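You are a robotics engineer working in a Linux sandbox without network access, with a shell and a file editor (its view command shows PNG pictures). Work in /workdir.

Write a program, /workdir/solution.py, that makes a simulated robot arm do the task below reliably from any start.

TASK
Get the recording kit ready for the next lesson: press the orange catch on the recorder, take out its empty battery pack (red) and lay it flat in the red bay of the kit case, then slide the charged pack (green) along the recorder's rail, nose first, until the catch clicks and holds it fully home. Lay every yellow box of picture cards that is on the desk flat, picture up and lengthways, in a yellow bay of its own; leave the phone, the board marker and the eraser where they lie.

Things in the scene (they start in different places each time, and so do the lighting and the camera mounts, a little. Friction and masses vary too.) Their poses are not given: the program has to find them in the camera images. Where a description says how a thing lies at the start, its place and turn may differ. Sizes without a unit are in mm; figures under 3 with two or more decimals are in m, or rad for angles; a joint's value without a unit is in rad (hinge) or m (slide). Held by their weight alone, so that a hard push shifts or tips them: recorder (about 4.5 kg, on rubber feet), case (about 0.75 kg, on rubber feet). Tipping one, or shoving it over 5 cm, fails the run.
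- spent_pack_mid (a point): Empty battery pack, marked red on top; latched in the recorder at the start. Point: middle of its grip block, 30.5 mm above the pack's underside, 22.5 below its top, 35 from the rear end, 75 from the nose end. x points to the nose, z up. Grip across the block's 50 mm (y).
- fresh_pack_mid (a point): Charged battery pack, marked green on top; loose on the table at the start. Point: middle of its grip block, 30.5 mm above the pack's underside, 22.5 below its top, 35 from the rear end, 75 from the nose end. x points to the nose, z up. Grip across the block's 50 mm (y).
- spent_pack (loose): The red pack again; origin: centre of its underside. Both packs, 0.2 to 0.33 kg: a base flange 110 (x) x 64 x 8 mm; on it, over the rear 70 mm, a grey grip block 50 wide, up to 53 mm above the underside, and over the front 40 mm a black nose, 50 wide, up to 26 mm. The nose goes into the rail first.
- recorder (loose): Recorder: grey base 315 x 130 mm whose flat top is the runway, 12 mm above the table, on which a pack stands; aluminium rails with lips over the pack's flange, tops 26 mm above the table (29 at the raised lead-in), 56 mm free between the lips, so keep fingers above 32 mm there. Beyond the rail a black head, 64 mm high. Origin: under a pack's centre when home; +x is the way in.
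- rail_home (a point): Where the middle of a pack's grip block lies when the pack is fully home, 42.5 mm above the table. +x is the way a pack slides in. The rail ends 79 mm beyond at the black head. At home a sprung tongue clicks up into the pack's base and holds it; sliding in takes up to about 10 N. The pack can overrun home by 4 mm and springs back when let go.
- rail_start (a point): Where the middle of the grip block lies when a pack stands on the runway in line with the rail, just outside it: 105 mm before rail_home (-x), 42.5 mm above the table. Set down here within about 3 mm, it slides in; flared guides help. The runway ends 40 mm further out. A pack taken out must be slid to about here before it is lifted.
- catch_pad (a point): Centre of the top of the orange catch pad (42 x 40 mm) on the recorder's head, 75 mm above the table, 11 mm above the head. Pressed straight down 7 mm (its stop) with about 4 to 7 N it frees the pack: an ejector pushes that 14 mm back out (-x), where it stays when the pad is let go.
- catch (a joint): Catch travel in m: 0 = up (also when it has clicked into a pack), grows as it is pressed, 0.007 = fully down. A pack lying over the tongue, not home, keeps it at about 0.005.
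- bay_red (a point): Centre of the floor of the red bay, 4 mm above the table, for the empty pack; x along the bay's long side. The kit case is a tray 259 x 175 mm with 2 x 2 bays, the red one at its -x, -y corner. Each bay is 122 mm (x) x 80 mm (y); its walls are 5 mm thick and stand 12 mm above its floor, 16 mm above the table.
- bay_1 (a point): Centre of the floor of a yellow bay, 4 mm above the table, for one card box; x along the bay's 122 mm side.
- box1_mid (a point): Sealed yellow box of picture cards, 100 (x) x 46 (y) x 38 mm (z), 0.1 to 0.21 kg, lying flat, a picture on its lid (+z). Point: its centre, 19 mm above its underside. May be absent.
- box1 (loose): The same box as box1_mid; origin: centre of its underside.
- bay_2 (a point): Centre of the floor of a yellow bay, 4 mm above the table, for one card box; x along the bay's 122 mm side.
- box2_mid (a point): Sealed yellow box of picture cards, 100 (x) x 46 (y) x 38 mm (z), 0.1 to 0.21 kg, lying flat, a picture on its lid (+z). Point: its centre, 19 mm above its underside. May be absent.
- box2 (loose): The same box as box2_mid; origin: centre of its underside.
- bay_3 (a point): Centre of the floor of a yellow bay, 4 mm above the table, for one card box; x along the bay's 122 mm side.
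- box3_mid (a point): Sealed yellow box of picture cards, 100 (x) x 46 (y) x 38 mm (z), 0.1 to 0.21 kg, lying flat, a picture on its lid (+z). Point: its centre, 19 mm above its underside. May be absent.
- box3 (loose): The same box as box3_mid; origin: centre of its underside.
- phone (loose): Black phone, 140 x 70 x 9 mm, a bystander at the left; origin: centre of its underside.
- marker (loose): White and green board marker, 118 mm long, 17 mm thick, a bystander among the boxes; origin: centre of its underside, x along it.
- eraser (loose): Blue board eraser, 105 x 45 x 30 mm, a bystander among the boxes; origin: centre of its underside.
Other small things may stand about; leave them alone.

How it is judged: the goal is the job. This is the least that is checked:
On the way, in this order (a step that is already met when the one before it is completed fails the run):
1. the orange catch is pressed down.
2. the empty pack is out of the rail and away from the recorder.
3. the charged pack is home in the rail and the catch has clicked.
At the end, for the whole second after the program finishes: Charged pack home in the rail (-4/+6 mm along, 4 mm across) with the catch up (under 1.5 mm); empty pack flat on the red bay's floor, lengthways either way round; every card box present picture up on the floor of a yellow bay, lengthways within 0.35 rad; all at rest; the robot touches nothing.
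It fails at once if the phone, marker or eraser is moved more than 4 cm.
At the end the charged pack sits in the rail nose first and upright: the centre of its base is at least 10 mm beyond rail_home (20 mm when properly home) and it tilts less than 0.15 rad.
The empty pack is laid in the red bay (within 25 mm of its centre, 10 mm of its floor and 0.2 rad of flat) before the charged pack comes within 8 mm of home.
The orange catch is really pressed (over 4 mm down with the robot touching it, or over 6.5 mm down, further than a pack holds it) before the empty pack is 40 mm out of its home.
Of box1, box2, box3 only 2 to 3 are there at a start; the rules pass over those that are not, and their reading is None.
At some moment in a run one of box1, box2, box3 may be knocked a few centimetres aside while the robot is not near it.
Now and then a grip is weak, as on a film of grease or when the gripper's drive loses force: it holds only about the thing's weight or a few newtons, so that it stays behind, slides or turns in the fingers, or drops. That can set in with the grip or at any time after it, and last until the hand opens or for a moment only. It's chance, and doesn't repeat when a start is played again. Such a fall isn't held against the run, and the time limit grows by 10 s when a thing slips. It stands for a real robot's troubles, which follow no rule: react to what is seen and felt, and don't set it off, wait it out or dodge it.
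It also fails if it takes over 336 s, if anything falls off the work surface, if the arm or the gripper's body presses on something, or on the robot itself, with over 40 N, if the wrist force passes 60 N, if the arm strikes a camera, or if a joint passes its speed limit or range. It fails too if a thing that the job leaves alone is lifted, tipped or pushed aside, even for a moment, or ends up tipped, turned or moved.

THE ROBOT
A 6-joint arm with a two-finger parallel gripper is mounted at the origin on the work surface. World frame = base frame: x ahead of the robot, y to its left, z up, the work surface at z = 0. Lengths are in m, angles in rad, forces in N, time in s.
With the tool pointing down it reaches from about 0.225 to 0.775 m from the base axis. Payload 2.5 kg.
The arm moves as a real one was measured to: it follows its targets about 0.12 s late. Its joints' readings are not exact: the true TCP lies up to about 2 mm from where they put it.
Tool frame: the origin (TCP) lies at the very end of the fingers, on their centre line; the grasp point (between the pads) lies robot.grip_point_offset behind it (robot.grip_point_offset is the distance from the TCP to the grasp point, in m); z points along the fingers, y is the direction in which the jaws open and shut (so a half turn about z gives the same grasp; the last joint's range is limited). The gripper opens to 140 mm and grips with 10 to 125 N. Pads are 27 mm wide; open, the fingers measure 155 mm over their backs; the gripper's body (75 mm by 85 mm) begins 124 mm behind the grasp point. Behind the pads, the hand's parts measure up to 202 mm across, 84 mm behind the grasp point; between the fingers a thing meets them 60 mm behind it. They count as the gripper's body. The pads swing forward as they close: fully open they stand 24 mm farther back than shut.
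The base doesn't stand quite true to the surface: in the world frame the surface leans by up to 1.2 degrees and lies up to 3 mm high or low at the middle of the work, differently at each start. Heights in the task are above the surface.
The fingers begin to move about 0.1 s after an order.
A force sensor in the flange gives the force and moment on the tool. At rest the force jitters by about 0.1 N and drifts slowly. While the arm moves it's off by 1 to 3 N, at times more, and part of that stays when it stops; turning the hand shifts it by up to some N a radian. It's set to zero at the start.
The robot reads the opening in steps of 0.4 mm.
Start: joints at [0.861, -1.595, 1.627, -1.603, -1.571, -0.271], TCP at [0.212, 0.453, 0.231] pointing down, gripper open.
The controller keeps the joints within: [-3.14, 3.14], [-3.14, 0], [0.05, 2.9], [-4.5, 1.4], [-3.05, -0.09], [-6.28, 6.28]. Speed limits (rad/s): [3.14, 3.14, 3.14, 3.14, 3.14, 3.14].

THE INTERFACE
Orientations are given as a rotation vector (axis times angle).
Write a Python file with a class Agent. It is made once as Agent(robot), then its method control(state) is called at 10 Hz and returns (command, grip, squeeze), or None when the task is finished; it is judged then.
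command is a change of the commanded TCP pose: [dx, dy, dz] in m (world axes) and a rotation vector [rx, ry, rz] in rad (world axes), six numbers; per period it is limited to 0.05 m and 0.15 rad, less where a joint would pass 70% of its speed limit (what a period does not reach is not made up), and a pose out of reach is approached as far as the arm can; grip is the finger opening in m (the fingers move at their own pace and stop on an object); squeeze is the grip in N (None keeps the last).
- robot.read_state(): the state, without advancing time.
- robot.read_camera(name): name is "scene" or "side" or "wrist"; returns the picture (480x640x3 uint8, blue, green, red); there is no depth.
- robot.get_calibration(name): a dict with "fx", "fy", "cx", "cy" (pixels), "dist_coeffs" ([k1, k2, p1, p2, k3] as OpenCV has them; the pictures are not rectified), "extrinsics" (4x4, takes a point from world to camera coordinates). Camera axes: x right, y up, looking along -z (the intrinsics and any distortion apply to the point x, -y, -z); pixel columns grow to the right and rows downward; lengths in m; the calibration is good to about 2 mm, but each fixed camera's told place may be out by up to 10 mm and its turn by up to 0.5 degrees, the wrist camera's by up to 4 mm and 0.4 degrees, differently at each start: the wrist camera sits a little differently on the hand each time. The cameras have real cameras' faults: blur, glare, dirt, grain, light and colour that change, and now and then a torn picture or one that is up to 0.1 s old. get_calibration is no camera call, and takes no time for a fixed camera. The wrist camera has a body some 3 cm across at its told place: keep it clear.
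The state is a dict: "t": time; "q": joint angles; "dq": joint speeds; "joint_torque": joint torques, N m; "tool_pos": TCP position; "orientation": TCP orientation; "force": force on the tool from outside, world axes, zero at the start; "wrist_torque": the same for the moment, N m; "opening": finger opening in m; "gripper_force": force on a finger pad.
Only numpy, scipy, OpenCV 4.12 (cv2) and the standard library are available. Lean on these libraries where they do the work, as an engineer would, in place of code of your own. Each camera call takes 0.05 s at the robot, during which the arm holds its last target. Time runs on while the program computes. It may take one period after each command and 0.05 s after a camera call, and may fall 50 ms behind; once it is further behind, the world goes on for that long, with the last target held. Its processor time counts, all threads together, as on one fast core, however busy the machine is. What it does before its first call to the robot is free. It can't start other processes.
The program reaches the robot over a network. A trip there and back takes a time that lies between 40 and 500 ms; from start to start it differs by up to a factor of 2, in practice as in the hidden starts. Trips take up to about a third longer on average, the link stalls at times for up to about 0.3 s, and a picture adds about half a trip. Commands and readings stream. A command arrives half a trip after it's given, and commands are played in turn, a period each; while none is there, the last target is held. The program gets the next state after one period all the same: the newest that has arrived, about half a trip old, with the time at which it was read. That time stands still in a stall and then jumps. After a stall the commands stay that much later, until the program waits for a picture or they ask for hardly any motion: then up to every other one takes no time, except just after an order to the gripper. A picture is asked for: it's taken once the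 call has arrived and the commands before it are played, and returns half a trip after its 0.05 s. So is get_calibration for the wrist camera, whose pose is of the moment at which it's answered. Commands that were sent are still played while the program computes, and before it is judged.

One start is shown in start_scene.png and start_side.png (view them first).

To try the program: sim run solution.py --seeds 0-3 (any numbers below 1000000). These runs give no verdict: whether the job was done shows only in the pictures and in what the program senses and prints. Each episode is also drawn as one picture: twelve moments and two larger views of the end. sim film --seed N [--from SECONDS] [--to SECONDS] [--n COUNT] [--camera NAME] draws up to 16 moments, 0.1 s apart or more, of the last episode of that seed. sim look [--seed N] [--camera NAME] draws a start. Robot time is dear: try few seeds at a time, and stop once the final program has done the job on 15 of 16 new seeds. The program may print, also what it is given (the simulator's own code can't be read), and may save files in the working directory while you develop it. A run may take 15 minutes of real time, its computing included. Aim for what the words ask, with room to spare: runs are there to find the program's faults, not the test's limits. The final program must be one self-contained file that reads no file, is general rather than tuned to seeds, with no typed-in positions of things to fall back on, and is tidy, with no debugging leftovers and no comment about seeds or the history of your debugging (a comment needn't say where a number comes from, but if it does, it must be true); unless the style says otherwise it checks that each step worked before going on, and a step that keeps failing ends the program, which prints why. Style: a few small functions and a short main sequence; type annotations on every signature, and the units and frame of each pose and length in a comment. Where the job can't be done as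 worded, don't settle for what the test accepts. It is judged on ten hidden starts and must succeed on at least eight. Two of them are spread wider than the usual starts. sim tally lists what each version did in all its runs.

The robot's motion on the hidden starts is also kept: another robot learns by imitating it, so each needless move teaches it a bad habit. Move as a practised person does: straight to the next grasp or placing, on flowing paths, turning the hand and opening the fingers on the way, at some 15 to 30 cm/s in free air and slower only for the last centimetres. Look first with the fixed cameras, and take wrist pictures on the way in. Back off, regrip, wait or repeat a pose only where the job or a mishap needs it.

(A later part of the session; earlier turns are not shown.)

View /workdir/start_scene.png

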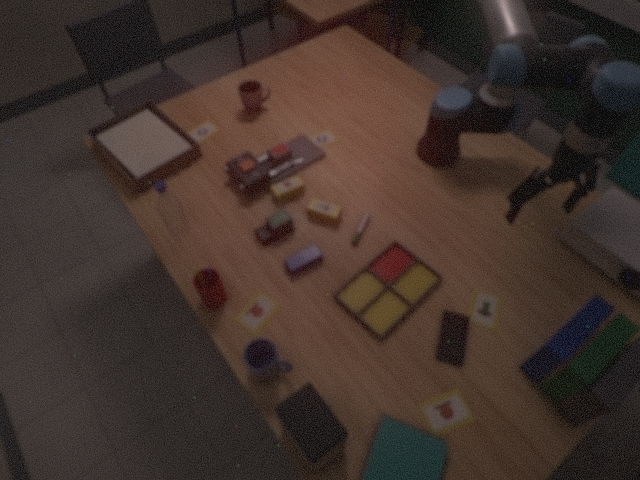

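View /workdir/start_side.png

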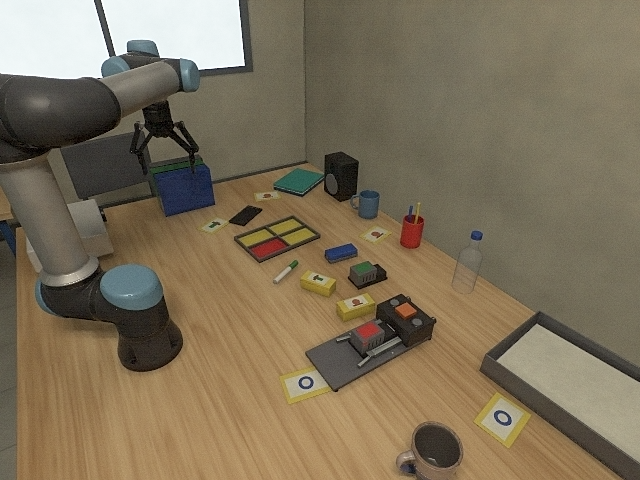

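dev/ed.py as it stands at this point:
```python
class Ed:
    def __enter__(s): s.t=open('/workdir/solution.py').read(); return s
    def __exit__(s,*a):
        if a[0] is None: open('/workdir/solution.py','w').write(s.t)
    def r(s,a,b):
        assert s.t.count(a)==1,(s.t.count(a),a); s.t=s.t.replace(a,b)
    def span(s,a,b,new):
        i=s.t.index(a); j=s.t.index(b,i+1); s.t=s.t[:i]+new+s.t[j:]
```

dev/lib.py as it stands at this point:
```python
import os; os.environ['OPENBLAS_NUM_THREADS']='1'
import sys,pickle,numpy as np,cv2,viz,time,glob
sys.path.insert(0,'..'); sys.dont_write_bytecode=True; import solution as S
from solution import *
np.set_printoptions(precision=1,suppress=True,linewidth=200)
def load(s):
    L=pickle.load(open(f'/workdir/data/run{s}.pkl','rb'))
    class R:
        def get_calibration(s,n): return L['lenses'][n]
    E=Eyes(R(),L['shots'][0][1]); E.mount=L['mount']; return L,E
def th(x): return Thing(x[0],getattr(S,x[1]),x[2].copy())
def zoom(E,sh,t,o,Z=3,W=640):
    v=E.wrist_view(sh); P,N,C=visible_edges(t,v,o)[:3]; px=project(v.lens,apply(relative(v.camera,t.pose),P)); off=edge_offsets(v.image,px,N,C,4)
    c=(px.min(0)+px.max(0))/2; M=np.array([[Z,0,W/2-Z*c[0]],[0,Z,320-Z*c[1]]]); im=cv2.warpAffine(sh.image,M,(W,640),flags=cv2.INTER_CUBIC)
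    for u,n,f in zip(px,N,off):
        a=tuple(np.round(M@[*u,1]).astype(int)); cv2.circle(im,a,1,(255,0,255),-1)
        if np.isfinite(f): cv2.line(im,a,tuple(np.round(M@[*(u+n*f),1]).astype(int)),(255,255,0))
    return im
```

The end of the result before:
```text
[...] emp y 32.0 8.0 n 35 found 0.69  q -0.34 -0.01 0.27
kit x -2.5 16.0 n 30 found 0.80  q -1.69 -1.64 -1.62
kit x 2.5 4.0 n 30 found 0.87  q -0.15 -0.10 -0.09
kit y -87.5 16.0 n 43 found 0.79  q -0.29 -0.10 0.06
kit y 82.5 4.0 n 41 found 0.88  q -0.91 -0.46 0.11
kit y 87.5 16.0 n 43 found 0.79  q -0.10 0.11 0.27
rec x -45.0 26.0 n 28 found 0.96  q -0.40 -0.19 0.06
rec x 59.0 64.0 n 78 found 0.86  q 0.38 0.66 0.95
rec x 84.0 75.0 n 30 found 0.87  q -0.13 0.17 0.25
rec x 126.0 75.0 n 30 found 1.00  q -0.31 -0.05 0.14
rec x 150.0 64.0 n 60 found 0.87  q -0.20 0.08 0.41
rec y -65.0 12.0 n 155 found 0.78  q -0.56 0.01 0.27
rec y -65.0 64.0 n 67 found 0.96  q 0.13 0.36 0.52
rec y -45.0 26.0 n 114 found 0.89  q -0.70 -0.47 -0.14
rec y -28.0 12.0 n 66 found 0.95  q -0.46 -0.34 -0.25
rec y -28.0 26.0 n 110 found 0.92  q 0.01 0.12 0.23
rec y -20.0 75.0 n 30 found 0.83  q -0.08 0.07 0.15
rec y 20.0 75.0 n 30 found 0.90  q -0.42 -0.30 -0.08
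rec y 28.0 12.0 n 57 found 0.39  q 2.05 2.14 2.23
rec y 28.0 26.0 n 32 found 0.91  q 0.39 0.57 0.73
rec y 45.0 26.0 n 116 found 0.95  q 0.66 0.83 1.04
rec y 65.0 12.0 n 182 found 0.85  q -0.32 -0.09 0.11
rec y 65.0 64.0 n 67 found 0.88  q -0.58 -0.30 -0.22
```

```bash
cd /workdir/dev; python3 - <<'E'
from ed import Ed
with Ed() as e:
    e.r("    peak = (strength * np.exp(","    crests = strength * (strength == ndimage.maximum_filter1d(strength, 3))\n    peak = (crests * np.exp(")
    e.r("(-45, 59, 28, 45, 12, 26, METAL), (-45, 59, -45, -28, 12, 26, METAL)","(-44, 59, 28, 45.5, 21, 26, METAL), (-44, 59, -45.5, -28, 21, 26, METAL)")
    e.r("(59, 150, -65, 65, 12, 64, BLACK)","(59.5, 150, -64.7, 64.7, 12, 64, BLACK)")
E
python3 replay.py 2 3 -v -r;python3 - <<'E'
from lib import *
L,E=load(2); ims=[]
for k in (5,6,7,10,12,17):
    m=L['meas'][k]; E.errors=m[5]; sh=Shot(*L['shots'][m[0]]); t=th(m[1]); o=[th(o) for o in m[3]]; E.measure(t,sh,o,getattr(S,m[4])); ims.append(zoom(E,sh,t,o,2.7))
viz.sheet(ims,3,'/tmp/a.png')
E
```

View /tmp/a.png

```text
1 recorder STANDING 0.82 [ 561.9  261.4    0.  -201.5    0.     0. ] [-1.   1.8  1.3  0.1  0.3  1.7  0.5 19.   8.9]
2 recorder STANDING 0.83 [ 561.9  261.9    0.  -199.7    0.     0. ] [-1.   1.7  1.4  0.1 -0.1  2.  -0.2 21.5 12.3]
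2 empty pack STANDING 0.81 [-14.3  -1.5  12.  -27.6   0.    0. ] [-1.   1.8  1.3  0.1  0.2  1.6  0.6 20.2 10.4]
3 recorder STANDING 0.86 [ 562.7  262.     0.  -197.2    0.     0. ] [-1.   2.   1.3  0.1  0.3  0.9  0.8 17.3  8.9]
3 empty pack HELD 0.92 [  2.6   0.    1.9  -0.  -66.4   0. ] [-1.   2.   1.3  0.1  0.3  0.9  0.8 17.3  8.9]
4 kit case STANDING 0.72 [ 542.8 -332.8    0.  -129.1    0.     0. ] [-0.6  2.1  1.2  0.5  1.8  0.2  0.1 11.   9.4]
4 empty pack HELD 0.80 [-1.2  0.   2.1  0.  84.7  0. ] [-0.6  2.1  1.2  0.5  1.8  0.2  0.1 11.   9.4]
5 charged pack STANDING 0.94 [478.6  15.8   0.  225.5   0.    0. ] [-0.6  2.2  1.2  0.5  1.9 -0.2 -0.1  8.5  9.5]
6 recorder STANDING 0.93 [ 563.   262.5    0.  -200.6    0.     0. ] [-0.5  2.3  1.2  0.5  2.2 -0.7 -0.1  7.8  9.5]
6 charged pack HELD 0.83 [  0.6  -0.   -1.    0.  -24.5   0. ] [-0.5  2.3  1.2  0.5  2.2 -0.7 -0.1  7.8  9.5]
7 recorder STANDING 0.88 [ 562.4  261.8    0.  -201.     0.     0. ] [-0.6  2.2  1.2  0.4  1.7 -0.5 -0.1 10.3  9.6]
7 charged pack STANDING 0.74 [ -0.1  -0.7  12.  -38.2   0.    0. ] [-0.6  2.2  1.2  0.5  2.1 -0.3 -0.  10.5  9.8]
8 card box STANDING 0.96 [ 639.8   62.3    0.  2219.8    0.     0. ] [-0.6  2.4  1.2  0.4  2.  -1.3 -0.1 11.4  9.8]
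9 card box STANDING 0.91 [ 688.3  -82.3    0.  1879.1    0.     0. ] [-0.5  2.7  1.2  0.4  2.1 -2.6 -0.2 13.4 10.4]
10 card box STANDING 0.86 [ 514.7 -164.4    0.   112.9    0.     0. ] [-0.4  2.7  1.2  0.5  2.7 -2.7 -0.8 12.5 12. ]
10 card box STANDING 0.90 [ 487.6 -282.3    4.  3021.1    0.     0. ] [-0.4  2.7  1.2  0.4  2.5 -2.8 -0.8 12.5 12.2]
11 kit case STANDING 0.62 [ 541.9 -332.     0.  -133.1    0.     0. ] [-0.4  2.7  1.2  0.5  2.8 -3.  -0.8 12.6 11.8]
11 empty pack STANDING 0.90 [ 474.2 -366.8    4.  -103.5    0.     0. ] [-0.4  2.7  1.2  0.4  2.6 -2.8 -0.9 11.8 12.5]
11 card box STANDING 1.00 [ 611.6 -298.3    4.  3015.1    0.     0. ] [-0.5  2.7  1.2  0.4  2.5 -2.8 -0.9 11.8 12.4]
11 card box STANDING 1.00 [ 600.9 -383.2    4.  -131.7    0.     0. ] [-0.5  2.7  1.2  0.5  2.5 -2.8 -0.9 11.8 12.4]
11 card box STANDING 0.96 [ 487.2 -283.     4.  3022.4    0.     0. ] [-0.4  2.7  1.2  0.5  2.7 -2.8 -1.  11.5 12.5]
2  touch 78.2 R[-14.3  -1.5 -27.6] H[  2.6   1.9 -66.4] H[-1.2  2.1 84.7] H[  0.6  -1.  -24.5] R[ -0.1  -0.7 -38.2] final touch 77.6 [ 0.5  2.7 -2.8 -1.  11.5 12.5]
1 recorder STANDING 0.80 [ 462.  -251.7    0.    50.1    0.     0. ] [-0.1 -0.2 -1.8 -1.2  0.1  0.5 -4.   4.5 10.8]
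2 recorder STANDING 0.89 [ 461.9 -251.3    0.    50.3    0.     0. ] [-0.1 -0.2 -1.8 -1.2  0.1  0.7 -4.3  5.2 10.9]
2 empty pack STANDING 0.78 [-15.5   0.9  12.   14.5   0.    0. ] [-0.1 -0.2 -1.8 -1.2 -0.   0.7 -3.9  6.2 12.1]
3 recorder STANDING 0.84 [ 462.5 -251.2    0.    52.1    0.     0. ] [-0.  -0.2 -1.8 -1.2  0.3  0.5 -4.5  2.7  9.5]
3 empty pack HELD 0.80 [-1.3  0.   3.5 -0.  30.8  0. ] [-0.  -0.2 -1.8 -1.2  0.3  0.5 -4.5  2.7  9.5]
4 kit case STANDING 0.42 [ 551.7  261.3    0.  -112.     0.     0. ] [-0.  -0.2 -1.8 -1.2  0.3  0.5 -4.5  2.7  9.5]
5 kit case STANDING 0.40 [543.7 266.7   0.  -99.6   0.    0. ] [-0.  -0.2 -1.8 -1.2  0.3  0.5 -4.5  2.7  9.5]
6 kit case STANDING 0.44 [ 552.7  261.1    0.  -112.4    0.     0. ] [ 0.5 -0.3 -1.9 -0.9  2.5  1.2 -2.9  3.6 16. ]
3  touch 78.7 R[-15.5   0.9  14.5] H[-1.3  3.5 30.8] final touch 78.8 [-0.9  2.5  1.2 -2.9  3.6 16. ]
('card box', 'STANDING') [(0.86, '2', 10), (0.9, '2', 10), (0.91, '2', 9), (0.96, '2', 8)] 0.96
('charged pack', 'HELD') [(0.83, '2', 6)] 0.83
('charged pack', 'STANDING') [(0.74, '2', 7), (0.94, '2', 5)] 0.94
('empty pack', 'HELD') [(0.8, '2', 4), (0.8, '3', 3), (0.92, '2', 3)] 0.8
('empty pack', 'STANDING') [(0.78, '3', 2), (0.81, '2', 2), (0.9, '2', 11)] 0.81
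('kit case', 'STANDING') [(0.4, '3', 5), (0.42, '3', 4), (0.44, '3', 6), (0.62, '2', 11)] 0.44
('recorder', 'STANDING') [(0.8, '3', 1), (0.82, '2', 1), (0.83, '2', 2), (0.84, '3', 3)] 0.86
car x -50.0 0.0 n 28 found 0.96  q -0.14 -0.01 1.62
car x -31.0 38.3 n 66 found 1.00  q -0.06 -0.01 0.12
car x 31.0 38.3 n 55 found 1.00  q -0.05 0.27 0.38
car x 50.0 38.0 n 28 found 1.00  q -0.72 -0.58 -0.46
car y -23.0 38.0 n 96 found 1.00  q 0.22 0.35 0.54
car y -18.0 38.3 n 112 found 1.00  q -0.08 0.02 0.14
car y 18.0 38.3 n 115 found 1.00  q -0.14 0.01 0.14
car y 23.0 38.0 n 112 found 1.00  q -0.42 -0.34 -0.20
cha x -45.0 53.3 n 22 found 1.00  q -0.58 -0.41 -0.30
cha x 5.0 53.3 n 22 found 1.00  q -0.44 -0.29 0.25
cha x 15.0 26.0 n 30 found 0.93  q -0.59 -0.19 -0.09
cha x 55.0 0.0 n 29 found 1.00  q -0.51 -0.24 -0.18
cha x 55.0 8.0 n 62 found 1.00  q -0.18 0.55 0.67
cha y -32.0 8.0 n 38 found 1.00  q 0.11 0.28 0.35
cha y -25.0 53.0 n 35 found 1.00  q -0.06 0.12 0.42
cha y -18.0 53.3 n 30 found 1.00  q -0.09 0.01 0.32
cha y 18.0 53.3 n 30 found 1.00  q -0.15 0.05 0.89
cha y 25.0 53.0 n 36 found 1.00  q -0.28 -0.13 0.05
cha y 32.0 8.0 n 35 found 1.00  q -0.32 -0.27 -0.07
emp x -45.0 53.3 n 33 found 1.00  q -0.38 0.01 0.27
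emp x 5.0 53.3 n 33 found 1.00  q -1.34 -0.19 -0.03
emp x 15.0 26.0 n 45 found 1.00  q -0.50 -0.02 1.19
emp x 55.0 0.0 n 37 found 0.92  q -0.67 -0.25 0.33
emp x 55.0 8.0 n 69 found 0.96  q -0.19 0.29 0.71
emp y -32.0 8.0 n 30 found 0.83  q -0.09 0.01 0.12
emp y -25.0 53.0 n 52 found 1.00  q -0.33 -0.05 0.31
emp y -18.0 53.3 n 45 found 1.00  q -0.19 -0.10 0.13
emp y 18.0 53.3 n 45 found 1.00  q -0.33 -0.01 0.35
emp y 25.0 53.0 n 37 found 1.00  q -0.18 -0.00 0.12
emp y 32.0 8.0 n 35 found 1.00  q -0.17 0.11 0.77
kit x -124.5 4.0 n 21 found 1.00  q 0.72 1.12 1.22
kit x -2.5 4.0 n 30 found 0.93  q -2.45 -1.18 -0.84
kit x -2.5 16.0 n 60 found 0.93  q -1.55 -1.37 -1.25
kit x 2.5 4.0 n 30 found 0.97  q -0.01 0.06 0.12
kit x 2.5 16.0 n 30 found 1.00  q -0.21 0.14 0.26
kit y -87.5 16.0 n 85 found 1.00  q -0.20 0.02 0.20
kit y -82.5 4.0 n 82 found 0.96  q -1.13 1.49 2.35
kit y -2.5 4.0 n 63 found 0.97  q -0.55 -0.16 0.48
kit y -2.5 16.0 n 39 found 1.00  q -1.13 -0.26 -0.07
kit y 2.5 16.0 n 60 found 0.93  q 0.75 1.35 1.65
kit y 82.5 4.0 n 81 found 1.00  q -1.26 -0.82 -0.29
kit y 87.5 16.0 n 85 found 1.00  q -0.13 0.07 0.34
rec x -44.0 26.0 n 27 found 0.96  q -1.01 -0.54 -0.15
rec x 59.5 64.0 n 78 found 0.94  q 0.18 0.45 0.66
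rec x 84.0 75.0 n 30 found 1.00  q 0.13 0.30 0.53
rec x 126.0 75.0 n 30 found 1.00  q -0.20 0.05 0.23
rec x 150.0 64.0 n 60 found 1.00  q -0.25 0.04 0.25
rec y -65.0 12.0 n 155 found 0.98  q -0.72 -0.16 0.24
rec y -64.7 64.0 n 67 found 1.00  q -0.02 0.14 0.33
rec y -45.5 26.0 n 111 found 1.00  q -0.19 -0.06 0.20
rec y -28.0 21.0 n 104 found 0.97  q -0.22 -0.12 -0.03
rec y -28.0 26.0 n 105 found 0.98  q -0.01 0.07 0.17
rec y -20.0 75.0 n 30 found 1.00  q -0.11 0.06 0.15
rec y 20.0 75.0 n 30 found 1.00  q -0.52 -0.37 -0.18
rec y 28.0 21.0 n 80 found 1.00  q 0.84 1.23 1.35
rec y 28.0 26.0 n 87 found 1.00  q 0.17 0.38 0.53
rec y 45.5 26.0 n 116 found 1.00  q -0.02 0.12 0.36
rec y 64.7 64.0 n 67 found 1.00  q -0.55 -0.20 -0.09
rec y 65.0 12.0 n 184 found 1.00  q -0.39 -0.18 0.02
```

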